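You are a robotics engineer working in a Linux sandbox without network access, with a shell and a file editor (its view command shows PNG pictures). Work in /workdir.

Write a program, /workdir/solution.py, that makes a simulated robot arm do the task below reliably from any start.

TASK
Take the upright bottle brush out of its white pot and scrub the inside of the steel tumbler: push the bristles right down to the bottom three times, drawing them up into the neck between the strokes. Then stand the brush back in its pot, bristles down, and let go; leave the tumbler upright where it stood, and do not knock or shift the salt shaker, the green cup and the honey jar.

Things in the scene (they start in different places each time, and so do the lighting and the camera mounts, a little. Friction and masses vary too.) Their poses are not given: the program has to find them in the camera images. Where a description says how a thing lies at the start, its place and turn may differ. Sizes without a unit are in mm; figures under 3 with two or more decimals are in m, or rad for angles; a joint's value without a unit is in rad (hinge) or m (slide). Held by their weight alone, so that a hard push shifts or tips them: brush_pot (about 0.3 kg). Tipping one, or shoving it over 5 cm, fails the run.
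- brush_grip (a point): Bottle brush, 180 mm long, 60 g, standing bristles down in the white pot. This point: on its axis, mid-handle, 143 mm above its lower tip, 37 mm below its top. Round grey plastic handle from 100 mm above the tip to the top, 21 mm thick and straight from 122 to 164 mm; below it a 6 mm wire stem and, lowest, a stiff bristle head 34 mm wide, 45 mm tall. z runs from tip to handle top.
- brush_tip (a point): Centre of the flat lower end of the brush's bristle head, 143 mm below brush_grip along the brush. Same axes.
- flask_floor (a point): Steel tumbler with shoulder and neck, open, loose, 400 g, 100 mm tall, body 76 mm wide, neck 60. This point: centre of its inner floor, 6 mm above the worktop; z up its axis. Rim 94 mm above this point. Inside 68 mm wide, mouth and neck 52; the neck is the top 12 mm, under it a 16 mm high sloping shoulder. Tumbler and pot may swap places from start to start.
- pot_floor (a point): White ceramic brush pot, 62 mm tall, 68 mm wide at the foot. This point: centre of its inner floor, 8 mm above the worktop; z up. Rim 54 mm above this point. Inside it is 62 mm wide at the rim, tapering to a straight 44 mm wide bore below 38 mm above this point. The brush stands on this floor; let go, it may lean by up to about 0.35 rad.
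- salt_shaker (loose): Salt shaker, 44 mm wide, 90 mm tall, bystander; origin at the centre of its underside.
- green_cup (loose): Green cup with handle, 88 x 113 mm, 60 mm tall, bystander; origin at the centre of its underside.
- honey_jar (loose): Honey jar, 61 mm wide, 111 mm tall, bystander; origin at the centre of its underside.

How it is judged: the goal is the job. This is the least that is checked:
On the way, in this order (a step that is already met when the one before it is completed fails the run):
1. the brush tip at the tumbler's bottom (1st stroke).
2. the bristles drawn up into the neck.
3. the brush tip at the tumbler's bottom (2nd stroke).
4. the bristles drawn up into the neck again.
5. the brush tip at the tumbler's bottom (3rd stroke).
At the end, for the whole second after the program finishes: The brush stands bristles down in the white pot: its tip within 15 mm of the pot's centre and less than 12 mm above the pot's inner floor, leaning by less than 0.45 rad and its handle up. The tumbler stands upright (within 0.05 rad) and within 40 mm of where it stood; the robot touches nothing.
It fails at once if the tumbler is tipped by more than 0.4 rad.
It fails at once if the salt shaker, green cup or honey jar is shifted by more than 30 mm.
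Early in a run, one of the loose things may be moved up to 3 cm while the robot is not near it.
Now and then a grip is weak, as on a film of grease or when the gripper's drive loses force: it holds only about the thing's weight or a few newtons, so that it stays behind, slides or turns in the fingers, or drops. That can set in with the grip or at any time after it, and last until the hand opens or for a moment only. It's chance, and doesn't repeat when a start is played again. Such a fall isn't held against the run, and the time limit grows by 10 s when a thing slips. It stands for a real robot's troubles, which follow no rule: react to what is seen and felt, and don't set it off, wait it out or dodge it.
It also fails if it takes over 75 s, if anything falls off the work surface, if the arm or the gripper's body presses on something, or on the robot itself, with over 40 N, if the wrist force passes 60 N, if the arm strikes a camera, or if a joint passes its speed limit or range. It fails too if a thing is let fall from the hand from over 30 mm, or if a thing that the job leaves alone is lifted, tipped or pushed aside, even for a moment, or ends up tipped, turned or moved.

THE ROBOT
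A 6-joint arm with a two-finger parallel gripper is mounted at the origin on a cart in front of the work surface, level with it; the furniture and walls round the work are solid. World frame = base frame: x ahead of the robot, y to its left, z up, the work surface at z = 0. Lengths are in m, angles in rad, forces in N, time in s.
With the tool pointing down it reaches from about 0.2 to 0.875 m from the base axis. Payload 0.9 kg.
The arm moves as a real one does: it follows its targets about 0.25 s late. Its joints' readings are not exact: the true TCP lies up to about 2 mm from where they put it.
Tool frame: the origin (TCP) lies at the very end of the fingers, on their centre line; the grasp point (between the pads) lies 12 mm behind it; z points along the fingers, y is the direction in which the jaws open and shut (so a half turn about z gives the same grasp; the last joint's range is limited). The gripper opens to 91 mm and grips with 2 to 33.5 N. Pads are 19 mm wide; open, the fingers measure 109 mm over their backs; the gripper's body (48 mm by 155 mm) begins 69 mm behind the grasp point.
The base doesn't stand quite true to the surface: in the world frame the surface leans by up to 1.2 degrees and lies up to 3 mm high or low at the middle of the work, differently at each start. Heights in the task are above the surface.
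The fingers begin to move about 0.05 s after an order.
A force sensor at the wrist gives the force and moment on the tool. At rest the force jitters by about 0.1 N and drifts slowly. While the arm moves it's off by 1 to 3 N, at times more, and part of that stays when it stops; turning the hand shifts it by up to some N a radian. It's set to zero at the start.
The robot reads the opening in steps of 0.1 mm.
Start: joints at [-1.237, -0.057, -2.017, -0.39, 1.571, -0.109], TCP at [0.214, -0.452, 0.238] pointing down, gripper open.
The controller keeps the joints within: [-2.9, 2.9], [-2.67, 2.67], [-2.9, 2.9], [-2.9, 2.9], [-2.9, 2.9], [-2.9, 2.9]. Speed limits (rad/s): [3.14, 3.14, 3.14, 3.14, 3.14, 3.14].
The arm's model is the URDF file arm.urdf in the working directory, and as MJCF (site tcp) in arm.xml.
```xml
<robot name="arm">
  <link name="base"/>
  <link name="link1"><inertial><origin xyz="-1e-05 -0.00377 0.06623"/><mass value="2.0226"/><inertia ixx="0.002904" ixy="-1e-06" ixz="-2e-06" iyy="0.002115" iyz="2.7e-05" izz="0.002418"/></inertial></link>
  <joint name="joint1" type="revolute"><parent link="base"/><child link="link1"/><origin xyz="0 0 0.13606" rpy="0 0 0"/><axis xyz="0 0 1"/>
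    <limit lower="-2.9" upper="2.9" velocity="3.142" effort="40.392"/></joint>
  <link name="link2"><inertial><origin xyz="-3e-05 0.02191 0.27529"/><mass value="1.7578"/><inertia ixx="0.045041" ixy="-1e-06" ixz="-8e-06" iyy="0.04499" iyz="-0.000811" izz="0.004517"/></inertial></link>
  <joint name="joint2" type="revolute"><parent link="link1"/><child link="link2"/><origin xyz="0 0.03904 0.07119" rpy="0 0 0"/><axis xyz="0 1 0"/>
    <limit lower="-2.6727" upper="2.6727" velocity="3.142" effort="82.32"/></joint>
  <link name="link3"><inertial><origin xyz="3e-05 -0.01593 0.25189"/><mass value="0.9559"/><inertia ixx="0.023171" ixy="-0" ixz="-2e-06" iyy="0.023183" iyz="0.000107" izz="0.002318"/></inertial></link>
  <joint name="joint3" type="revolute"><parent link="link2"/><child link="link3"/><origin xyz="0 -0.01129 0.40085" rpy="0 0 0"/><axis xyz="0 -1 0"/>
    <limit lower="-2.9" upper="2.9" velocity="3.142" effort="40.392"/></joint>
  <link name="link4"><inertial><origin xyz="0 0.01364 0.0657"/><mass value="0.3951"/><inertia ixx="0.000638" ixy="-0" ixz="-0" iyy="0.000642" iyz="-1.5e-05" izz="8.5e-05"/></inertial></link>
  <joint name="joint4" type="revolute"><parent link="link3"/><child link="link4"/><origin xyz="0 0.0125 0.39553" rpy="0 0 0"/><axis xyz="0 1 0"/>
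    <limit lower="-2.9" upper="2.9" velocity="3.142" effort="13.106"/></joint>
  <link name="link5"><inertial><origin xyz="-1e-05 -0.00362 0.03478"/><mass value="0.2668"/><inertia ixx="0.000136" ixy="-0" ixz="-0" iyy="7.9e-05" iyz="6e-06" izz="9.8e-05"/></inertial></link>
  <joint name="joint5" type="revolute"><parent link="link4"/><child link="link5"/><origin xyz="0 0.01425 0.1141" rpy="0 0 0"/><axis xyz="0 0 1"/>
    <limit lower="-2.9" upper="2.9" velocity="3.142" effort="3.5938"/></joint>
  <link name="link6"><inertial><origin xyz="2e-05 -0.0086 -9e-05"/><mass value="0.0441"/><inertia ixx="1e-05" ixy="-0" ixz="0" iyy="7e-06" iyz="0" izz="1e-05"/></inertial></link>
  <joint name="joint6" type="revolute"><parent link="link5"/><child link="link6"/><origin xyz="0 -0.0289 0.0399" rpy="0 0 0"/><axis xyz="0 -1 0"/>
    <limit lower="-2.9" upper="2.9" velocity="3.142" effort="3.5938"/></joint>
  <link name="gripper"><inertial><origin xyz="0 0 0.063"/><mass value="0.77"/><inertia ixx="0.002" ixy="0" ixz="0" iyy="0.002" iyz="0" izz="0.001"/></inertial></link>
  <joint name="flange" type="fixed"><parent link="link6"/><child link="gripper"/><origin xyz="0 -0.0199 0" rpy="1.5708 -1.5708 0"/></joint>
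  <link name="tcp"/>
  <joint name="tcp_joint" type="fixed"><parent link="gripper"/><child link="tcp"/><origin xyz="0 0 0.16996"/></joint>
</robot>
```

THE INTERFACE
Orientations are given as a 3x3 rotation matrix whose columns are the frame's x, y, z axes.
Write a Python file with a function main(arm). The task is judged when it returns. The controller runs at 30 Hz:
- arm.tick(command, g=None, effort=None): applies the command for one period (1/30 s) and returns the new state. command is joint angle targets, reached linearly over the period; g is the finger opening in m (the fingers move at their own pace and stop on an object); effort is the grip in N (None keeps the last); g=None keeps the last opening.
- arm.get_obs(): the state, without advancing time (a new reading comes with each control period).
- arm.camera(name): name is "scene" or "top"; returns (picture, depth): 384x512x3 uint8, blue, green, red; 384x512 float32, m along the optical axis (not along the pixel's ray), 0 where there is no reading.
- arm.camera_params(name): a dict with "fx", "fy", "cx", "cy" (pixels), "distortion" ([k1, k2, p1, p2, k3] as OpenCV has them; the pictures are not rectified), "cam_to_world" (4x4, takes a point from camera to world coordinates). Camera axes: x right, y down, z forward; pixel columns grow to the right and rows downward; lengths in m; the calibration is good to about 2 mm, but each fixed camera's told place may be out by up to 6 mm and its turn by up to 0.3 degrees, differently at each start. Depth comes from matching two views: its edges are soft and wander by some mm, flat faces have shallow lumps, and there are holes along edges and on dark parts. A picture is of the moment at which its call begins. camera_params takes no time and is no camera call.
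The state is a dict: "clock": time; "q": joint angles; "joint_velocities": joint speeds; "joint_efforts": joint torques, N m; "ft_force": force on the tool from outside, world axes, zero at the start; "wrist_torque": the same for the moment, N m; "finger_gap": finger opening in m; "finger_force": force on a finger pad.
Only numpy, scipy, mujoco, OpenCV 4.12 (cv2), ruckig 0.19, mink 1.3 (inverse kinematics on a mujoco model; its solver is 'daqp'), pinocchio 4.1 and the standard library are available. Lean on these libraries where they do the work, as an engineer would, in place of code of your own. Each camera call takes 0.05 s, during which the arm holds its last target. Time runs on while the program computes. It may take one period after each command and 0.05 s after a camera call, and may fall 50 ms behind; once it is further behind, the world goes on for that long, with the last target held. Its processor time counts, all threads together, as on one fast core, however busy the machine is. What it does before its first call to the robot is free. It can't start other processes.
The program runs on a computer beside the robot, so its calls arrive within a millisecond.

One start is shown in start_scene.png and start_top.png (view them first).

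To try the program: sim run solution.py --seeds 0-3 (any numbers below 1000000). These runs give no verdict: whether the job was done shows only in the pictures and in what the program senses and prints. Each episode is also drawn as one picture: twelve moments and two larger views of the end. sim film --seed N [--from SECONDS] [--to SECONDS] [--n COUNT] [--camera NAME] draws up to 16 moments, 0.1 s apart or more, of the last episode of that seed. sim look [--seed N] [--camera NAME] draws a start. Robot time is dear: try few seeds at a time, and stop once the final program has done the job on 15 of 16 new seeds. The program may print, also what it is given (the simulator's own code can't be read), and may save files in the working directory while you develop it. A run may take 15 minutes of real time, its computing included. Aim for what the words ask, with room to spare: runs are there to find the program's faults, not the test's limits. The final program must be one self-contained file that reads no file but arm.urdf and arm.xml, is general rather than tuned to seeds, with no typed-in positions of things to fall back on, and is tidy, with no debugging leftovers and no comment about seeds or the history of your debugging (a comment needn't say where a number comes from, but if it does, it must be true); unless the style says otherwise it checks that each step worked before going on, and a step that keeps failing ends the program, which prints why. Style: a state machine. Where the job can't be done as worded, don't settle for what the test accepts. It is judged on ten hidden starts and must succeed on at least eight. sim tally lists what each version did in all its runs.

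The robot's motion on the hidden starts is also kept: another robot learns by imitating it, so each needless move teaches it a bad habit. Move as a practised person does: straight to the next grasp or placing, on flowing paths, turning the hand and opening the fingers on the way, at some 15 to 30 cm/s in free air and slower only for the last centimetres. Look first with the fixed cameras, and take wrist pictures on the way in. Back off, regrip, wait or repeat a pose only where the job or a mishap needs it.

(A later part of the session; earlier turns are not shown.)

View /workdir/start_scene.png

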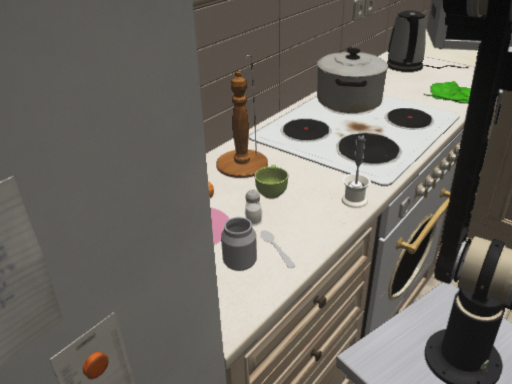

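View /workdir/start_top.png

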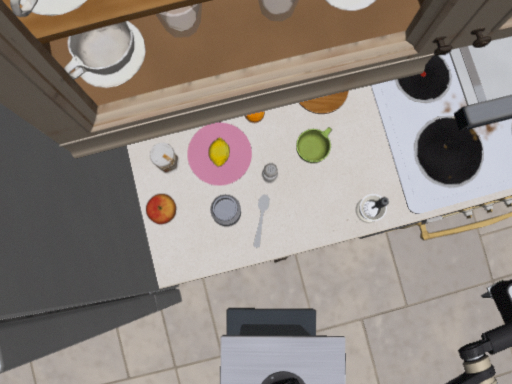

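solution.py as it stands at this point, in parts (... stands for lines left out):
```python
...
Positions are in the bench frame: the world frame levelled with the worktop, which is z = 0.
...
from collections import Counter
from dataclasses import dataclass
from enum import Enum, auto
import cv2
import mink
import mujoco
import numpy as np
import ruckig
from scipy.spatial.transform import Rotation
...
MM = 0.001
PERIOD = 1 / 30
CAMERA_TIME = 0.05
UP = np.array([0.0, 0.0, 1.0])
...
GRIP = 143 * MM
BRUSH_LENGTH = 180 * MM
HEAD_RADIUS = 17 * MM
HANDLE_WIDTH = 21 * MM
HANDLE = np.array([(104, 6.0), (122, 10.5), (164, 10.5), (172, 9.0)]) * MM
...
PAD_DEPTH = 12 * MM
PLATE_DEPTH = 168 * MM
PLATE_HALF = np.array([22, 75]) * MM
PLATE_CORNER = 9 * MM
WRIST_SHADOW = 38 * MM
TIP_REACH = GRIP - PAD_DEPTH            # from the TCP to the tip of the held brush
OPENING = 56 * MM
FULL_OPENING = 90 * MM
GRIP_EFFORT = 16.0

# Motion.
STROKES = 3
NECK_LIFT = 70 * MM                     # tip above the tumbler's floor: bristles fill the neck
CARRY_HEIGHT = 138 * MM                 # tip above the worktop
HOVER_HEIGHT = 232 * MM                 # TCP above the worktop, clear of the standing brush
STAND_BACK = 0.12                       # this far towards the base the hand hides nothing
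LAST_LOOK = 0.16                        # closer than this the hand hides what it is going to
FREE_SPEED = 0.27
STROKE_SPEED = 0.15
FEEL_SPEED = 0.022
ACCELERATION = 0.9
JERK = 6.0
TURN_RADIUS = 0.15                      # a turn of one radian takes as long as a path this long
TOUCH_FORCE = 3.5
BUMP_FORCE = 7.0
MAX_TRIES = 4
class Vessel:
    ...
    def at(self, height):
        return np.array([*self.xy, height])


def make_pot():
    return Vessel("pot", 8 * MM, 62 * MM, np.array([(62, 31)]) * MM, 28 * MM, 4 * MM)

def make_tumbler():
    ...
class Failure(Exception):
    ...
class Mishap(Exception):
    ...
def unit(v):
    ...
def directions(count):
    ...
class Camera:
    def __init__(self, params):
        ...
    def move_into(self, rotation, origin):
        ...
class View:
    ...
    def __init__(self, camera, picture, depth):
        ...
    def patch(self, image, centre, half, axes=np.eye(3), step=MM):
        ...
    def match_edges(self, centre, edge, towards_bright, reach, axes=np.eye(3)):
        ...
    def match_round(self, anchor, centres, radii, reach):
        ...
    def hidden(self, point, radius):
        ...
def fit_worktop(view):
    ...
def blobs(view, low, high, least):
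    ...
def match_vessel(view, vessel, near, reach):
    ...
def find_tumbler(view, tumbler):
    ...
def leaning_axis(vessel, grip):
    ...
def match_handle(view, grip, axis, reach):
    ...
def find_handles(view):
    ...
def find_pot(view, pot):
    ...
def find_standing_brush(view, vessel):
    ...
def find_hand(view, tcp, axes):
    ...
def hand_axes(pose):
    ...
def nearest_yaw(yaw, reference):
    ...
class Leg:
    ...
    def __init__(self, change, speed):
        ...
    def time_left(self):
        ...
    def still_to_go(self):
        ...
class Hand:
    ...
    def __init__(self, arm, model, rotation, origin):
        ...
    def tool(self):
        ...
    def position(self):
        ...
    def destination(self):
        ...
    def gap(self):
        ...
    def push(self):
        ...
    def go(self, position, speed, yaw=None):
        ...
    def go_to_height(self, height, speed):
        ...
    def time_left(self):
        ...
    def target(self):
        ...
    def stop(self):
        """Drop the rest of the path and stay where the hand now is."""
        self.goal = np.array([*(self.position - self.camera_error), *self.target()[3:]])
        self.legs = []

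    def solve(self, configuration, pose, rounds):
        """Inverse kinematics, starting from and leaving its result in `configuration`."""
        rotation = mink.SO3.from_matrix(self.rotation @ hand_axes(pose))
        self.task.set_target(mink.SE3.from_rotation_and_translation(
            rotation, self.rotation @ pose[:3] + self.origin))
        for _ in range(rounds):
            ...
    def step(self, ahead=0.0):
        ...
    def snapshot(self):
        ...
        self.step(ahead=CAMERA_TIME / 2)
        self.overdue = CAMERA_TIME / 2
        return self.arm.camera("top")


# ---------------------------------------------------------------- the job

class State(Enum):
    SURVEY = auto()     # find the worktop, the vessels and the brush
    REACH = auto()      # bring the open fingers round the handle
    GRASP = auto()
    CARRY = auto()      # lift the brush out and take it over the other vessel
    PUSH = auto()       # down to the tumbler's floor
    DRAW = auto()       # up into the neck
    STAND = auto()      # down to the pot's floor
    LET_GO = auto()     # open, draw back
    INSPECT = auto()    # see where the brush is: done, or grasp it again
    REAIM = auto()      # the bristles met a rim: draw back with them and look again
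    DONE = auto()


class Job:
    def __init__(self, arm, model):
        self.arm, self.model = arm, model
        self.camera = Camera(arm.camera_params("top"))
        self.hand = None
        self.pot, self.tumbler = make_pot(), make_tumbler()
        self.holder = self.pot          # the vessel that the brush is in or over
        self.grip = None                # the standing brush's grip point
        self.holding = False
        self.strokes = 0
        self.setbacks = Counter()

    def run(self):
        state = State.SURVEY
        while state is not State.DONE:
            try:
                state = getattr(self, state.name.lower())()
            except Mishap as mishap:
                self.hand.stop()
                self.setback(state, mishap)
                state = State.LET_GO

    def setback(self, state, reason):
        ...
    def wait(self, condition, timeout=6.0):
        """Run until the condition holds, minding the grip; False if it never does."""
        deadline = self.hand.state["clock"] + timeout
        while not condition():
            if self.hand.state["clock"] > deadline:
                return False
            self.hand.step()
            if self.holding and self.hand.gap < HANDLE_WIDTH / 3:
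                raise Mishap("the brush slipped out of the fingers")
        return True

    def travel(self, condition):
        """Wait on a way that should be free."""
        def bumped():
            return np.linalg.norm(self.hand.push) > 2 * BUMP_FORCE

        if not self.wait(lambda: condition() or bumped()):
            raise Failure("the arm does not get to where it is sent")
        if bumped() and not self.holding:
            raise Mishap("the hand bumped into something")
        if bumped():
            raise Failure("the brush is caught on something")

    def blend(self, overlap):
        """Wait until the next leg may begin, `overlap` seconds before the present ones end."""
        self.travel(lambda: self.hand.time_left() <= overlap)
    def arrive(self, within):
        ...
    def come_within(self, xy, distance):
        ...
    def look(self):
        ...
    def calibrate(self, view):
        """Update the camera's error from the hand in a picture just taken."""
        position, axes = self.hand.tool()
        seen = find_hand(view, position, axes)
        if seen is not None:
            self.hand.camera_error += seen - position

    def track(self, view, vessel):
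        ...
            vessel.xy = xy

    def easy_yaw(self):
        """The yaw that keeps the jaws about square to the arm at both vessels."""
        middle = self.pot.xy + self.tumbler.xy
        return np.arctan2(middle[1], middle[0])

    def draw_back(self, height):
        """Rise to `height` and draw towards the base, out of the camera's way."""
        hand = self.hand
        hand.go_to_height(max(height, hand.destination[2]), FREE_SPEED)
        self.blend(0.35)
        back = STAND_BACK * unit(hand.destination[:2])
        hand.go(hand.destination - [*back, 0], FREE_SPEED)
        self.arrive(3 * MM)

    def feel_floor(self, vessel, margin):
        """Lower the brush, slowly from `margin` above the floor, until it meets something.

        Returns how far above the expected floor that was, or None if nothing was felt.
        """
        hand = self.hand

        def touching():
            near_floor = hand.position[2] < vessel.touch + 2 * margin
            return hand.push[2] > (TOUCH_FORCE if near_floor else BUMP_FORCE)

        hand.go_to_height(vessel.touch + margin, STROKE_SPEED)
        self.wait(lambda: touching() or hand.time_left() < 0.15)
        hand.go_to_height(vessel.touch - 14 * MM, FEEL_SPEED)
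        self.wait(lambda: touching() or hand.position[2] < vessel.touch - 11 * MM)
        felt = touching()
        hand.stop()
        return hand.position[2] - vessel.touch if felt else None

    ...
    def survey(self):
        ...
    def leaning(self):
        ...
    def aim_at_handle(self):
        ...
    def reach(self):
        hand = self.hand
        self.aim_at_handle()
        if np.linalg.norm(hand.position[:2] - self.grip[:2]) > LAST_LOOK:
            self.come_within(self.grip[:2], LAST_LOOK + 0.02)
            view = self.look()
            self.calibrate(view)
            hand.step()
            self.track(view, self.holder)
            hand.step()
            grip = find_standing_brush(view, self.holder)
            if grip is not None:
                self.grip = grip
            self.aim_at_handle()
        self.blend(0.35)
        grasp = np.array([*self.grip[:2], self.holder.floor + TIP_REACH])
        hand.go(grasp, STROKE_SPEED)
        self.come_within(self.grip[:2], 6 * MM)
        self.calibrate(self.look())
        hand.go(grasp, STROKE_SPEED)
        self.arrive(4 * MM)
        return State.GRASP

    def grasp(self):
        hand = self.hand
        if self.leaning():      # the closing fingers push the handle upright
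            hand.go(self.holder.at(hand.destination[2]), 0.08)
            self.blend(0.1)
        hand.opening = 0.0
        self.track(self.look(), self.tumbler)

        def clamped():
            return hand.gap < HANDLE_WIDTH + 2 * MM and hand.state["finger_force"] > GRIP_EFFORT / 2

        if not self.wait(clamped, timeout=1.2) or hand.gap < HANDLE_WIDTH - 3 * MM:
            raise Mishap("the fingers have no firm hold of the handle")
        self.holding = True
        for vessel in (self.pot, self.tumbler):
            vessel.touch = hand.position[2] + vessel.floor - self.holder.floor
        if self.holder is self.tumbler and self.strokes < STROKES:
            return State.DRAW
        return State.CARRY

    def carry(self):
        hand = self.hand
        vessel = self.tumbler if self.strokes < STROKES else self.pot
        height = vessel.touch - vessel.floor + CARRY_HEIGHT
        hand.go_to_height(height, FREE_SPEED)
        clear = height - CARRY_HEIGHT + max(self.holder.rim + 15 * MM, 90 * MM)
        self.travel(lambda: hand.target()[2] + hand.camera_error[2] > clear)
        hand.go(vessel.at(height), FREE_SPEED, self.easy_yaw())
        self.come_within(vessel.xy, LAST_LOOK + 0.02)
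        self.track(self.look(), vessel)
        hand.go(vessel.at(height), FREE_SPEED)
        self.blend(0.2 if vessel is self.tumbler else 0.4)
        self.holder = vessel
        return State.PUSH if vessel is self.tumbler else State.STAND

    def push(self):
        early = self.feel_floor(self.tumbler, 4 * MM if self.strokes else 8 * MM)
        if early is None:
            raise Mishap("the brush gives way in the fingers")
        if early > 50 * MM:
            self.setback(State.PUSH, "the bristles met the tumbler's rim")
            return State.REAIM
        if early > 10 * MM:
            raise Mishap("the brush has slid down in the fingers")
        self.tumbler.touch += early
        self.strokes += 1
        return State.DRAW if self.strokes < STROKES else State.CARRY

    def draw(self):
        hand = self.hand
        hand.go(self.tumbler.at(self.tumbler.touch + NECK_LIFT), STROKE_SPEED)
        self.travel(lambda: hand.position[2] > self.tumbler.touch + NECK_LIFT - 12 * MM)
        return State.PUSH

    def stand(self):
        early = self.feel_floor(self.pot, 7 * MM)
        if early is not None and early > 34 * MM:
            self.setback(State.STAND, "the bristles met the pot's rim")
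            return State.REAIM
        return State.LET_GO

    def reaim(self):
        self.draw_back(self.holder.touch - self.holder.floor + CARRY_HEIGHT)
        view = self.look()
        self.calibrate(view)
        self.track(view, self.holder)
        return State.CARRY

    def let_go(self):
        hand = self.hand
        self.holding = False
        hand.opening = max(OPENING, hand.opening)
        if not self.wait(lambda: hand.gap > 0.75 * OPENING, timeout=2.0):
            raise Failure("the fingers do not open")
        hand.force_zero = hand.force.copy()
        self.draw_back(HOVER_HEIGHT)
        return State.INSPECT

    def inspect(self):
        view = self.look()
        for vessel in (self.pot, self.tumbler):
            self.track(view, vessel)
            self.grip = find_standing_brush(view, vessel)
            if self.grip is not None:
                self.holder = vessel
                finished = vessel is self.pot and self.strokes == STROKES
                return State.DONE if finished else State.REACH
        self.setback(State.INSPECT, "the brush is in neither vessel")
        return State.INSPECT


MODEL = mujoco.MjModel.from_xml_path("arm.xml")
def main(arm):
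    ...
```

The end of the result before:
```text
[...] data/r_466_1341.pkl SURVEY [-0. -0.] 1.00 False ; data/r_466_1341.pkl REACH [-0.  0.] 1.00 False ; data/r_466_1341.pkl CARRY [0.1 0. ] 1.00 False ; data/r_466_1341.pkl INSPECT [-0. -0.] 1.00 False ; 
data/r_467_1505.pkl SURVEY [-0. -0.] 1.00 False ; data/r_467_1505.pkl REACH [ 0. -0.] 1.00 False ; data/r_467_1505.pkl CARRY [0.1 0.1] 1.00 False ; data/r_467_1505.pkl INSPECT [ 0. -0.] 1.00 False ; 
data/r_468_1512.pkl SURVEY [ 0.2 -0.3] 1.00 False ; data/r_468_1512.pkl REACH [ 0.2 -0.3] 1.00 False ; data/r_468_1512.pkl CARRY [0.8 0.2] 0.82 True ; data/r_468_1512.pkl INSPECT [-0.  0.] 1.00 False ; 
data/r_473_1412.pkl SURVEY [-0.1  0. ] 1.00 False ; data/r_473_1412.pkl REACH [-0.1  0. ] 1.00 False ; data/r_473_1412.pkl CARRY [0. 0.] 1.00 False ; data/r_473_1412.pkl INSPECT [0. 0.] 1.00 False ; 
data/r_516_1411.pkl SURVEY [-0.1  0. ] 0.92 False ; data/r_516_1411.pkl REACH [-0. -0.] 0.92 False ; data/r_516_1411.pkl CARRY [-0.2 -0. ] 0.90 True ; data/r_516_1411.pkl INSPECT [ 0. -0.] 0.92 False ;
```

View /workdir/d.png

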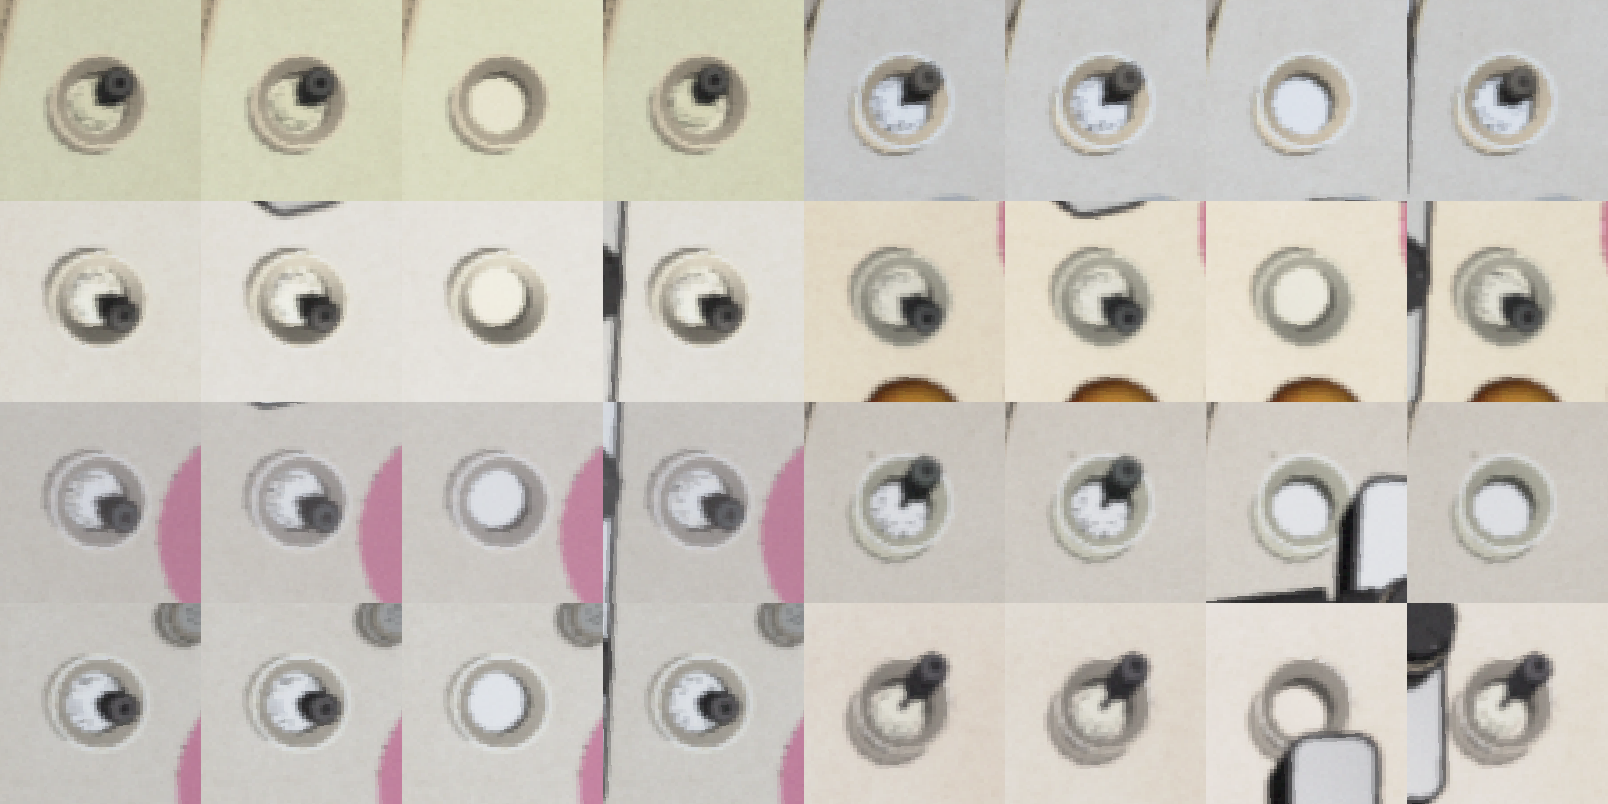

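```bash
cd /workdir; cat > v6.py <<'E'
import pickle,sys,numpy as np
np.set_printoptions(precision=1,suppress=True,linewidth=200)
for f in sys.argv[1:]:
    o=pickle.load(open(f,'rb'));L=o['log'];print(f)
    for tag,xy,rim in(('GRASP',o['pot'],None),('PUSH',o['tum'],.1),('STAND',o['pot'],.062),('LET_GO',o['pot'],None)):
        s=[l for l in L if l['tag']==tag]
        if not s: continue
        e=np.array([l['pos'][:2]-xy for l in s])*1e3;z=np.array([l['pos'][2]-.131 for l in s]);F=np.array([l['push'] for l in s])
        if rim: k=z<rim+.005;print(' ',tag,'at rim',e[k][0],'max',abs(e[k]).max(0),'end',e[-1],'Flat',abs(F[:,:2]).max().round(1))
        else: print(' ',tag,e[0],e[min(9,len(e)-1)])
    F=np.array([l['push'] for l in L if l['pos'][2]>.16]);print('  free force max',abs(F).max(0))
E
python3 v6.py data/r_*
```

```text
data/r_440_1407.pkl
  GRASP [ 0.9 -0.5] [ 0.9 -1. ]
  PUSH at rim [ 0.9 -0.4] max [1.2 0.4] end [0.6 0.2] Flat 1.4
  STAND at rim [ 0.7 -0.6] max [0.7 0.7] end [ 0.1 -0.5] Flat 1.6
  LET_GO [ 0.8 -0.6] [-0.7  0.3]
  free force max [2.3 2.8 3.1]
data/r_447_1507.pkl
  GRASP [1.1 0.5] [ 1.  -1.6]
  PUSH at rim [ 0.4 -0.4] max [1.2 0.7] end [ 0.9 -0.1] Flat 1.1
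  STAND at rim [1.  0.4] max [1.1 0.4] end [ 0.9 -0.3] Flat 1.7
  LET_GO [-5.3 28.7] [-7.1 36.7]
  free force max [2.5 6.8 2.3]
data/r_460_1410.pkl
  GRASP [0.7 0.7] [ 1. -0.]
  PUSH at rim [1.  1.2] max [1.7 2.3] end [ 0.5 -0.7] Flat 1.5
  STAND at rim [0.2 1.2] max [0.6 1.4] end [0.6 0.7] Flat 1.4
  LET_GO [1.2 0.7] [-0.4  0.2]
  free force max [1.7 2.1 2.7]
data/r_466_1341.pkl
  GRASP [0.7 0.9] [0.8 0.6]
  PUSH at rim [0.9 0.7] max [1.7 2.2] end [ 0.4 -0.7] Flat 1.9
  STAND at rim [0.3 1.2] max [0.7 1.3] end [0.7 0.6] Flat 1.1
  LET_GO [1.3 0.7] [-0.4  0.3]
  free force max [2.5 2.2 1.8]
data/r_467_1505.pkl
  GRASP [1.  1.5] [ 2.2 -2. ]
  PUSH at rim [0.7 0.2] max [1.4 1.3] end [ 0.7 -0.1] Flat 2.3
  STAND at rim [0.5 1.1] max [0.6 1.3] end [0.6 0.7] Flat 1.1
  LET_GO [1.6 0.2] [1.8 0. ]
  free force max [2.4 2.3 3. ]
data/r_468_1512.pkl
  GRASP [0.9 0.3] [0.9 0.1]
  LET_GO [  2.7 219.9] [  3.9 228.3]
  free force max [2.3 4.4 1.8]
data/r_473_1412.pkl
  GRASP [1.2 1.3] [1.2 1.1]
  PUSH at rim [0.6 0. ] max [1.2 0.5] end [ 0.7 -0.2] Flat 1.6
  STAND at rim [0.4 1.4] max [0.7 1.6] end [0.7 0.7] Flat 1.5
  LET_GO [1.3 0.7] [-0.3  0. ]
  free force max [2.1 2.  2.5]
data/r_516_1411.pkl
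  GRASP [0.3 0.3] [0.2 0.2]
  PUSH at rim [ 0.9 -0.3] max [1.3 1.7] end [0.8 0.2] Flat 1.5
  STAND at rim [ 1.1 -0. ] max [1.8 1.2] end [ 0.8 -0.2] Flat 1.9
  LET_GO [ 1.3 -0.4] [-0.4  0.1]
  free force max [1.8 2.3 1.9]
```

```bash
cd /workdir; python3 - <<'E'
s=open('solution.py').read()
def rep(a,b):
    global s
    assert s.count(a)==1,a
    s=s.replace(a,b)
rep('LAST_LOOK = 0.16                        # closer than this the hand hides what it is going to','LAST_LOOK = 0.21                        # any closer, the hand may hide what it is going to')
rep('FULL_OPENING = 90 * MM\n','FULL_OPENING = 90 * MM\nREGRIP_OPENING = 32 * MM\n')
rep('''        self.legs = []

    def solve''','''        self.legs = []

    def ease_off(self):
        """Drop the rest of the path and let the hand run out, but not downwards."""
        self.goal, self.legs = self.target(), []
        self.goal[2] = max(self.goal[2], self.position[2] - self.camera_error[2])

    def solve''')
a=s.index('class State(Enum)');b=s.index('class Job')
s=s[:a]+'''class State(Enum):
    SURVEY = auto()     # find the worktop, the vessels and the brush
    REACH = auto()      # bring the open fingers round the handle
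    GRASP = auto()
    LIFT = auto()       # take the brush out of the vessel it is in
    CARRY = auto()      # over to the vessel it goes into
    PUSH = auto()       # down to the tumbler's floor
    DRAW = auto()       # up into the neck
    STAND = auto()      # down to the pot's floor
    LET_GO = auto()     # open and draw back
    INSPECT = auto()    # see where the brush is: done, or grasp it again
    SET_DOWN = auto()   # the grip went weak on the way up: back to the floor
    REGRIP = auto()     # loosen the fingers and slide them to mid-handle
    REAIM = auto()      # the bristles met a rim: draw back with them and look again
    DONE = auto()


'''+s[b:]
rep('''        self.holding = False
        self.strokes = 0
''','''        self.calibrated = False
        self.holding = False
        self.weak = False               # the finger force has sagged since the last grasp
        self.strokes = 0
''')
rep('''                self.hand.stop()
                self.setback(state, mishap)''','''                self.hand.ease_off()
                self.setback(state, mishap)''')
rep('''            if self.holding and self.hand.gap < HANDLE_WIDTH / 3:
                raise Mishap("the brush slipped out of the fingers")
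''','''            if self.holding:
                self.weak |= self.hand.state["finger_force"] < GRIP_EFFORT / 2
                if self.hand.gap < HANDLE_WIDTH / 3:
                    raise Mishap("the brush slipped out of the fingers")
''')
rep('''        if bumped() and not self.holding:
            raise Mishap("the hand bumped into something")
        if bumped():
            raise Failure("the brush is caught on something")
''','''        if bumped():
            self.hand.stop()
            if self.holding:
                raise Failure("the brush is caught on something")
            raise Mishap("the hand bumped into something")
''')
rep('''            self.hand.camera_error += seen - position
''','''            self.hand.camera_error += seen - position
            self.calibrated = True
''')
rep('''        hand.go_to_height(vessel.touch + margin, STROKE_SPEED)
''','''        def overdue():
            return hand.position[2] < vessel.touch - (0 if self.weak else 11 * MM)

        hand.go_to_height(vessel.touch + margin, STROKE_SPEED)
''')
rep('''        self.wait(lambda: touching() or hand.position[2] < vessel.touch - 11 * MM)
        felt = touching()
        hand.stop()
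        return hand.position[2] - vessel.touch if felt else None
''','''        self.wait(lambda: touching() or overdue())
        hand.stop()
        if hand.gap < HANDLE_WIDTH - 3 * MM:
            raise Mishap("the fingers are at the very end of the handle")
        return hand.position[2] - vessel.touch if touching() else None
''')
rep('self.come_within(self.grip[:2], LAST_LOOK + 0.02)','self.come_within(self.grip[:2], LAST_LOOK)')
rep('''        self.calibrate(self.look())
        hand.go(grasp, STROKE_SPEED)
''','''        self.calibrate(self.look())
        while not self.calibrated:
            self.setback(State.REACH, "cannot make out the hand in the picture")
            self.calibrate(self.look())
        hand.go(grasp, STROKE_SPEED)
''')
rep('''        self.holding = True
''','''        self.holding, self.weak = True, False
''')
a=s.index('''            return State.DRAW
        return State.CARRY''');b=s.index('    def stand(self)')
s=s[:a]+'''            return State.DRAW
        return State.LIFT

    def lift(self):
        hand, vessel = self.hand, self.holder
        hand.go(vessel.at(vessel.tcp_height(CARRY_HEIGHT)), FREE_SPEED)
        clear = vessel.tcp_height(max(vessel.rim + 12 * MM, 90 * MM)) - hand.camera_error[2]
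        self.travel(lambda: self.weak or hand.target()[2] > clear)
        return State.SET_DOWN if self.weak else State.CARRY

    def carry(self):
        hand = self.hand
        vessel = self.tumbler if self.strokes < STROKES else self.pot
        height = vessel.tcp_height(CARRY_HEIGHT)
        hand.go(vessel.at(height), FREE_SPEED, self.easy_yaw())
        self.come_within(vessel.xy, LAST_LOOK)
        self.track(self.look(), vessel)
        hand.go(vessel.at(height), FREE_SPEED)
        self.blend(0.28 if vessel is self.tumbler else 0.4)
        self.holder = vessel
        return State.PUSH if vessel is self.tumbler else State.STAND

    def push(self):
        early = self.feel_floor(self.tumbler, 4 * MM if self.strokes else 8 * MM)
        if early is not None and early > 45 * MM:
            self.setback(State.PUSH, "the bristles met the tumbler's rim")
            return State.REAIM
        if self.weak or early is None or early > 10 * MM:
            self.setback(State.PUSH, "the brush is sliding in the fingers")
            return State.REGRIP
        self.tumbler.touch += early
        self.strokes += 1
        return State.DRAW if self.strokes < STROKES else State.LIFT

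    def draw(self):
        hand, top = self.hand, self.tumbler.touch + NECK_LIFT
        hand.go(self.tumbler.at(top), STROKE_SPEED)
        self.travel(lambda: self.weak or hand.position[2] > top - 14 * MM)
        return State.SET_DOWN if self.weak else State.PUSH

'''+s[b:]
rep('''    def reaim(self):
        self.draw_back(self.holder.touch - self.holder.floor + CARRY_HEIGHT)
''','''    def set_down(self):
        self.hand.stop()
        self.setback(State.SET_DOWN, "the grip has gone weak")
        self.feel_floor(self.holder, 2 * MM)
        return State.REGRIP

    def regrip(self):
        hand = self.hand
        self.release(REGRIP_OPENING)
        self.grip = self.holder.at(self.holder.floor + GRIP)
        hand.go(self.holder.at(self.holder.floor + TIP_REACH), STROKE_SPEED)
        self.arrive(3 * MM)
        return State.GRASP

    def reaim(self):
        self.draw_back(self.holder.tcp_height(CARRY_HEIGHT))
''')
a=s.index('    def let_go');b=s.index('    def inspect')
s=s[:a]+'''    def let_go(self):
        self.release(max(OPENING, self.hand.opening))
        self.draw_back(HOVER_HEIGHT)
        return State.INSPECT

'''+s[b:]
rep('''    def draw_back(self, height):''','''    def release(self, opening):
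        hand = self.hand
        self.holding, hand.opening = False, opening
        if not self.wait(lambda: hand.gap > min(opening - 2 * MM, 2 * HANDLE_WIDTH), timeout=2.0):
            raise Failure("the fingers do not open")
        hand.force_zero = hand.force.copy()

    def draw_back(self, height):''')
rep('''        return np.array([*self.xy, height])
''','''        return np.array([*self.xy, height])

    def tcp_height(self, tip_height):
        """Height of the TCP that puts the held brush's tip this far above the worktop."""
        return self.touch - self.floor + tip_height
''')
open('solution.py','w').write(s)
E
mk(){ cat solution.py harness.py - > dev_$1.py; }
# W: drive force sags (until the hand opens) at first lift and in a draw
mk W <<'E'
S=dict(last=None,n=Counter(),t0=None)
def INJECT(r,g,e):
    t=r.get_obs()['clock']
    if r.tag!=S['last']:
        S['last']=r.tag;S['n'][r.tag]+=1
        d={('LIFT',1):.2,('DRAW',1):.5,('CARRY',2):.5}.get((r.tag,S['n'][r.tag]))
        if d: S['t0']=t+d
    if g>0 and S['t0'] and t>S['t0']: S['t0']=None
    return g,(2.5 if S['t0'] and t>S['t0'] else e)
E
# L: brush knocked into a lean, in the pot and in the tumbler
cat > lean.txt <<'E'
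def knock(self,ang,d):
    h=self.hand;self.release(.03);h.go(h.destination,.2,ang);self.arrive(.002);self.blend(0)
    h.go(h.destination+[-d*np.sin(ang),d*np.cos(ang),0],.08);self.arrive(.002);self.release(.07);raise Mishap('knocked')
_g,_d=Job.grasp,Job.draw;K=set()
def grasp(self):
    if 'g' not in K: K.add('g');knock(self,ANG[0],.032)
    return _g(self)
def draw(self):
    if 'd' not in K: K.add('d');knock(self,ANG[1],.038)
    return _d(self)
Job.grasp,Job.draw=grasp,draw
E
(echo 'ANG=(.9,-1.2)'; cat lean.txt) | mk L
# R: stale tumbler / pot position -> rim hit
mk R <<'E'
_t=Job.track;K=set()
def track(self,v,ves):
    _t(self,v,ves)
    if self.holding and ves.name not in K: K.add(ves.name);ves.xy=ves.xy+[.018,.018]
Job.track=track
E
sim run dev_W.py --seeds 8-8 & sim run dev_L.py --seeds 9-9 & sim run dev_R.py --seeds 10-10; wait
```

```text
seed 10: ran (7.52 s)
  peaks (forces smoothed over 0.04 s; joint_speed as a share of its limit): {'wrist_N': 18.19, 'joint_speed': 0.24}
  printed:
    PUSH: the bristles met the tumbler's rim
    FAIL the brush is caught on something
    SURVEY 0.0 | REACH 0.1 | GRASP 3.5 | LIFT 3.8 | CARRY 4.3 | PUSH 5.5 | REAIM 6.2
    cal[-1.1  2.5 -2.3] p[0. 0.] cal[-1.5  1.5 -1. ] t[ 0.  -0.1] t[18. 18.] floor 92.5
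    pot [432.8  85.2] tum [ 505.6 -147.3] grip-pot [ 1.  -0.6]
    long dts [83. 83. 83. 83.]
    data/r_432_1677.pkl
seed 10 drawn, picture: /workdir/pics/film_24_10.png
1 run
seed 9: ran (18.95 s)
  peaks (forces smoothed over 0.04 s; joint_speed as a share of its limit): {'wrist_N': 6.08, 'joint_speed': 0.43}
  printed:
    GRASP: knocked
    DRAW: knocked
    INSPECT: the brush is in neither vessel
    INSPECT: the brush is in neither vessel
    INSPECT: the brush is in neither vessel
    FAIL INSPECT keeps failing: the brush is in neither vessel
    SURVEY 0.0 | REACH 0.1 | GRASP 3.0 | LET_GO 5.0 | INSPECT 6.7 | REACH 6.8 | GRASP 8.4 | LIFT 9.5 | CARRY 10.1 | PUSH 11.3 | DRAW 13.0 | LET_GO 15.7 | INSPECT 17.3 | INSPECT 17.4 | INSPECT 17.5 | INSPECT 17.6
    cal[3.2 2.7 2.6] p[0. 0.] cal[3.2 3.  4.3] p[-0.4  0.2] cal[3.2 3.  4.3] t[0. 0.] t[-0.  0.] floor 1.0 p[-0. -0.] t- p[0. 0.] t- p[-0. -0.] t- p[0.1 0.1] t-
    pot [ 515.2 -106.3] tum [427.  168.1] grip-pot None
    long dts [83. 83. 83. 83. 83. 83. 83. 83. 83.]
    data/r_515_1676.pkl
seed 9 drawn, picture: /workdir/pics/film_22_9.png
1 run
seed 8: ran (21.05 s)
  peaks (forces smoothed over 0.04 s; joint_speed as a share of its limit): {'wrist_N': 9.64, 'joint_speed': 0.25}
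  printed:
    SET_DOWN: the grip has gone weak
    SET_DOWN: the grip has gone weak
    DONE
    SURVEY 0.0 | REACH 0.1 | GRASP 3.7 | LIFT 4.0 | SET_DOWN 4.3 | REGRIP 4.8 | GRASP 5.0 | LIFT 5.2 | CARRY 5.7 | PUSH 6.6 | DRAW 8.5 | SET_DOWN 9.0 | REGRIP 9.8 | GRASP 10.4 | DRAW 10.6 | PUSH 11.4 | DRAW 12.7 | PUSH 13.5 | LIFT 14.7 | CARRY 15.3 | STAND 16.1 | LET_GO 17.8 | INSPECT 19.7
    cal[-1.3 -3.8  0.2] p[-0. -0.] cal[-1.3 -3.2 -0.5] t[ 0.1 -0. ] floor None t[0. 0.] t[-0. -0.] floor -2.2 floor None t- floor -0.1 floor -0.0 p[-0.  0.] floor 1.8 p[-0. -0.]
    pot [425.9 145.4] tum [461.5 -52.4] grip-pot [ 1.4 -1.5]
    long dts [83. 83. 83. 83. 83. 83. 83.]
    data/r_425_1675.pkl
seed 8 drawn, picture: /workdir/pics/film_23_8.png
1 run
```

```bash
cd /workdir; cat > v7.py <<'E'
import pickle,glob,sys
from solution import *
np.set_printoptions(precision=1,suppress=True,linewidth=200)
rows=[]
for f in sys.argv[1:]:
    o=pickle.load(open(f,'rb'));cam=Camera(o['top_p']);cam.move_into(*o['frame']);pot=make_pot();pot.xy=o['pot'];tum=make_tumbler();tum.xy=o['tum']
    for s in [s for s in o['shots'] if s[0]=='INSPECT'][:3]:
        v=View(cam,*s[3]);H=find_handles(v);print(f,[h*1e3 for h in H],end=' ')
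        ves=tum if not H else min((pot,tum),key=lambda x:np.linalg.norm(x.xy-H[0][:2]))
        g=find_standing_brush(v,ves);print(ves.name,None if g is None else ((g-ves.at(0))*1e3,match_handle(v,g,leaning_axis(ves,g),.004)[1]))
        c=ves.at(.15);a=v.patch(v.picture,c,.1,step=.0005);h=v.patch(v.height,c,.1,step=.0005)
        hh=cv2.applyColorMap(np.clip(np.nan_to_num(h+.02)/.25*255,0,255).astype(np.uint8),cv2.COLORMAP_TURBO);hh[np.isnan(h)]=0
        if g is not None:
            for d,r in HANDLE:
                p=g+(d-GRIP)*leaning_axis(ves,g);e=cam.position;k=(e[2]-.15)/(e[2]-p[2]);p=e+(p-e)*k
                cv2.circle(a,tuple(((p-c)[:2]/.0005+200).astype(int)),int(r*k/.0005),(0,0,255))
        rows.append(np.hstack([a,hh]))
if len(rows)%2: rows.append(rows[0]*0)
cv2.imwrite('d.png',np.vstack([np.hstack(rows[i:i+2]) for i in range(0,len(rows),2)]))
E
python3 v7.py data/r_515_1676.pkl data/r_467_1505.pkl
```

View /workdir/d.png

View /workdir/pics/film_22_9.png

```text
data/r_515_1676.pkl [array([492.1, -84.8, 156.8]), array([126.8, 569.4, 148.4])] pot (array([-21.7,  18.5, 151.6]), np.float64(1.0))
data/r_515_1676.pkl [array([472.7, 178.7, 164.2])] tumbler None
data/r_515_1676.pkl [] tumbler None
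data/r_467_1505.pkl [array([466.3, 167.7, 168.3])] pot (array([  1.6,  -1.7, 151. ]), np.float64(1.0))
data/r_467_1505.pkl [array([ 481.5, -126.9,  157.1])] tumbler (array([ -2.3,   0.3, 149. ]), np.float64(0.8166666666666667))
data/r_467_1505.pkl [array([467.4, 167.3, 161.2])] pot (array([  2. ,  -0.7, 151. ]), np.float64(1.0))
```

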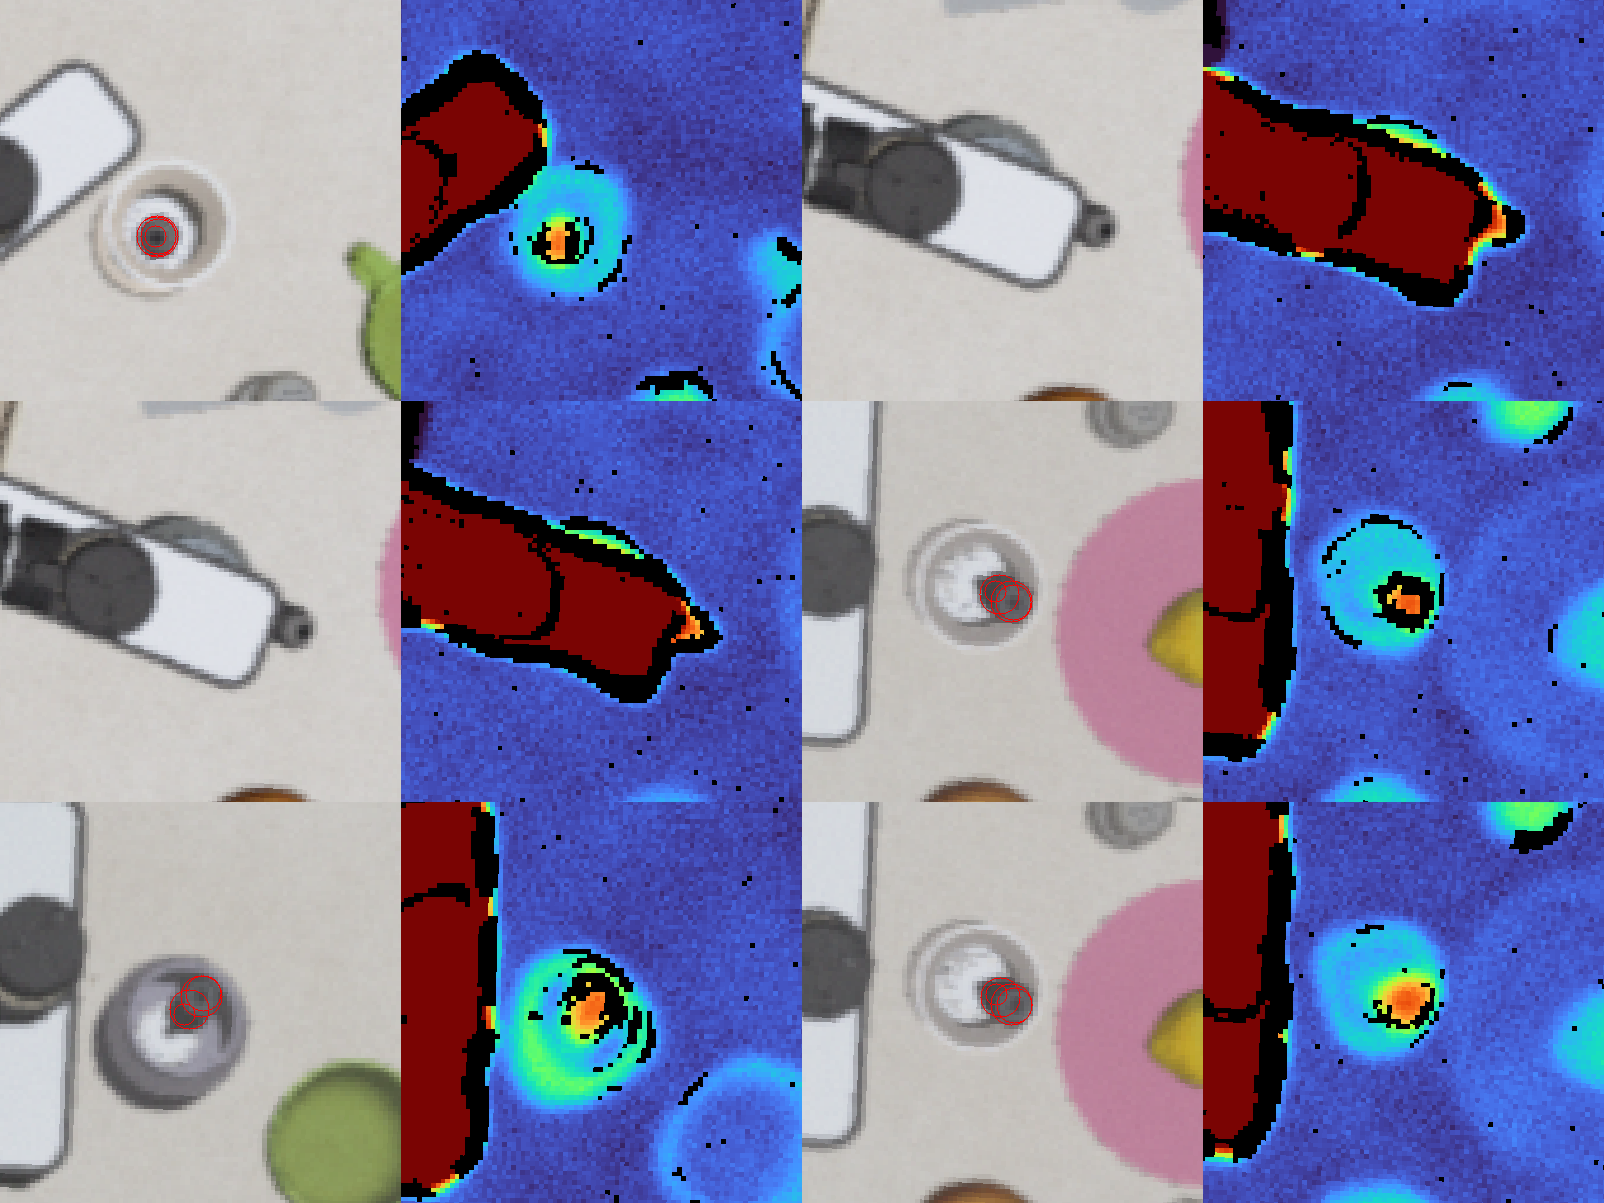

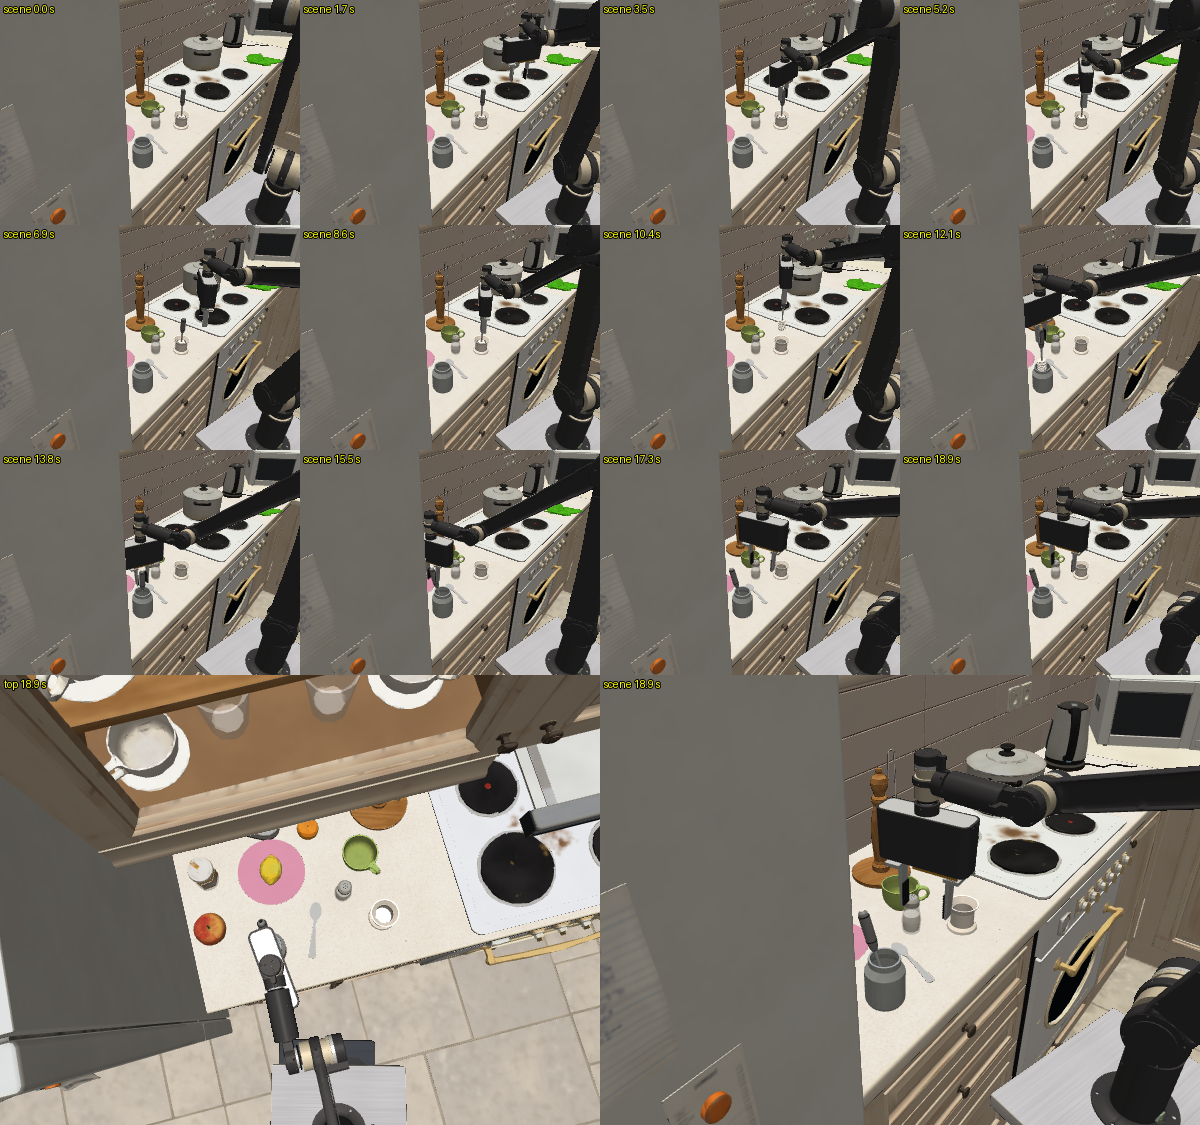

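```bash
cd /workdir; python3 - <<'E'
s=open('solution.py').read()
def rep(a,b):
    global s
    assert s.count(a)==1,a
    s=s.replace(a,b)
rep('STAND_BACK = 0.12                       # this far towards the base the hand hides nothing\n','STAND_BACK = 0.135                      # from a vessel towards the base, to uncover it\nNEAREST_REACH = 0.27\n')
rep('''        """Wait on a way that should be free."""
        def bumped():
            return np.linalg.norm(self.hand.push) > 2 * BUMP_FORCE
''','''        """Wait on a way that should be free, but for what the hand is rising from."""
        hand = self.hand

        def bumped():
            push = hand.push
            if hand.destination[2] > hand.position[2] + 10 * MM:
                push[2] = min(push[2], 0)
            return np.linalg.norm(push) > 2 * BUMP_FORCE
''')
rep('''            self.hand.stop()
            if self.holding:''','''            hand.stop()
            if self.holding:''')
rep('''        back = STAND_BACK * unit(hand.destination[:2])
        hand.go(hand.destination - [*back, 0], FREE_SPEED)
        self.arrive(3 * MM)
''','''        xy, height = hand.destination[:2], hand.destination[2]
        radius = max(np.linalg.norm(xy) - STAND_BACK, NEAREST_REACH)
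        hand.go(np.array([*(radius * unit(xy)), height]), FREE_SPEED, self.easy_yaw())
        self.arrive(5 * MM)
''')
rep('''        self.setback(State.INSPECT, "the brush is in neither vessel")
''','''        self.setback(State.INSPECT, "the brush is not to be seen in the pot or the tumbler")
        aside = NEAREST_REACH * unit(self.pot.xy + self.tumbler.xy)
        self.hand.go(np.array([*aside, self.hand.destination[2]]), FREE_SPEED)
        self.arrive(5 * MM)
''')
open('solution.py','w').write(s)
E
mk(){ cat solution.py harness.py - > dev_$1.py; }
(echo 'ANG=(-.5,-1.2)'; cat lean.txt) | mk L
(echo 'ANG=(1.4,1.0)'; cat lean.txt) | mk L2
mk R <<'E'
_t=Job.track;K=set()
def track(self,v,ves):
    _t(self,v,ves)
    if self.holding and ves.name not in K: K.add(ves.name);ves.xy=ves.xy+[.018,.018]
Job.track=track
E
sim run dev_L.py --seeds 9-9 & sim run dev_L2.py --seeds 11-11 & sim run dev_R.py --seeds 10-10; wait
```

```text
seed 10: ran (31.7 s)
  peaks (forces smoothed over 0.04 s; joint_speed as a share of its limit): {'wrist_N': 18.19, 'joint_speed': 0.26}
  printed:
    PUSH: the bristles met the tumbler's rim
    STAND: the bristles met the pot's rim
    STAND: the bristles met the pot's rim
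    STAND: the bristles met the pot's rim
    INSPECT: the brush is not to be seen in the pot or the tumbler
    INSPECT: the brush is not to be seen in the pot or the tumbler
    INSPECT: the brush is not to be seen in the pot or the tumbler
    FAIL INSPECT keeps failing: the brush is not to be seen in the pot or the tumbler
    SURVEY 0.0 | REACH 0.1 | GRASP 3.5 | LIFT 3.8 | CARRY 4.3 | PUSH 5.5 | REAIM 6.2 | CARRY 7.7 | PUSH 8.3 | DRAW 10.1 | PUSH 10.9 | DRAW 12.1 | PUSH 12.9 | LIFT 14.2 | CARRY 14.8 | STAND 15.8 | REAIM 16.8 | CARRY 18.4 | STAND 18.9 | REAIM 19.9 | CARRY 21.5 | STAND 22.0 | REAIM 23.0 | CARRY 24.6 | STAND 25.1 | LET_GO 27.3 | INSPECT 29.2 | INSPECT 30.1 | INSPECT 30.2 | INSPECT 30.3
    cal[-1.1  2.5 -2.3] p[0. 0.] cal[-1.5  1.5 -1. ] t[ 0.  -0.1] t[18. 18.] floor 92.5 cal[-0.8  3.  -1.2] t[-18.7 -17.8] t[ 0.9 -0.2] floor -1.4 floor 0.0 floor -0.1 p[17.9 18. ] floor 52.4 cal[-0.8  3.  -1.2] p[-17.9 -18. ] p[-0.  0.] floor 45.2 cal[ 0.1  0.9 -0.8] p[-22.5  -1.4] p[-0. -0.] floor 45.6 cal[ 0.   1.2 -1.8] p[-6.2  4.6] p[ 0. -0.] floor None p[ 3.9 -0.1] t[-0.1  0. ] p[0. 0.] t[0. 0.] p[ 0. -0.] t[-0. -0.] p[-0. -0.] t[-0.1  0. ]
    pot [407.9  88.4] tum [ 487.6 -165.2] grip-pot None
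    long dts [83. 83. 83. 83. 83. 83. 83. 83. 83. 83. 83. 83. 83. 83. 83. 83.]
    data/r_407_1789.pkl
seed 10 drawn, picture: /workdir/pics/film_27_10.png
1 run
seed 9: ran (31.73 s)
  peaks (forces smoothed over 0.04 s; joint_speed as a share of its limit): {'wrist_N': 9.33, 'joint_speed': 0.61}
  printed:
    GRASP: knocked
    DRAW: knocked
    DONE
    SURVEY 0.0 | REACH 0.1 | GRASP 3.0 | LET_GO 4.8 | INSPECT 6.4 | REACH 6.5 | GRASP 8.2 | LIFT 9.6 | CARRY 10.2 | PUSH 11.4 | DRAW 13.1 | LET_GO 15.8 | INSPECT 17.6 | REACH 17.7 | GRASP 19.7 | DRAW 20.9 | PUSH 21.7 | DRAW 22.9 | PUSH 23.7 | LIFT 24.9 | CARRY 25.6 | STAND 26.7 | LET_GO 28.4 | INSPECT 30.4
    cal[3.2 2.7 2.6] p[0. 0.] cal[3.2 3.  4.3] p[-0.   0.4] cal[3.5 3.  4.2] t[0. 0.] t[ 0. -0.] floor 0.8 p[-0.4 -0.1] t[0.1 0.2] cal[3.5 3.  4.2] t- floor -0.2 floor -0.0 p[0. 0.] floor -1.2 p[ 0.2 -0.1]
    pot [ 515.4 -106.4] tum [427.2 168.2] grip-pot [ 1.8 -4.6]
    long dts [83. 83. 83. 83. 83. 83. 83. 83. 83. 83.]
    data/r_515_1782.pkl
seed 11: ran (34.32 s)
  peaks (forces smoothed over 0.04 s; joint_speed as a share of its limit): {'wrist_N': 9.56, 'joint_speed': 0.54}
  printed:
    GRASP: knocked
    SET_DOWN: the grip has gone weak
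    DRAW: knocked
    DONE
    SURVEY 0.0 | REACH 0.1 | GRASP 3.7 | LET_GO 6.2 | INSPECT 8.0 | REACH 8.1 | GRASP 10.1 | LIFT 11.2 | SET_DOWN 11.4 | REGRIP 11.9 | GRASP 12.3 | LIFT 12.5 | CARRY 13.0 | PUSH 14.4 | DRAW 16.1 | LET_GO 18.6 | INSPECT 20.3 | REACH 20.4 | GRASP 22.1 | DRAW 23.4 | PUSH 24.2 | DRAW 25.4 | PUSH 26.2 | LIFT 27.4 | CARRY 28.1 | STAND 29.3 | LET_GO 31.0 | INSPECT 32.9
    cal[0. 0. 0.] p[-0. -0.] cal[-8.4  0.1 -1.5] p[-0.1  0.1] cal[-8.4  0.1 -1.5] t[ 0.1 -0. ] floor None t[ 0. -0.] t[-0. -0.] floor -0.0 p[ 0.1 -0. ] t[0. 0.] cal[-8.7  1.6  0.2] t- floor -0.1 floor -0.0 p[-0.1 -0. ] floor -0.1 p[0.1 0. ]
    pot [405.4 162. ] tum [ 452.7 -159.5] grip-pot [ 1.  -5.5]
    long dts [83. 83. 83. 83. 83. 83. 83. 83. 83. 83. 83.]
    data/r_405_1786.pkl
seed 9 drawn, picture: /workdir/pics/film_25_9.png
1 run
seed 11 drawn, picture: /workdir/pics/film_26_11.png
1 run
```

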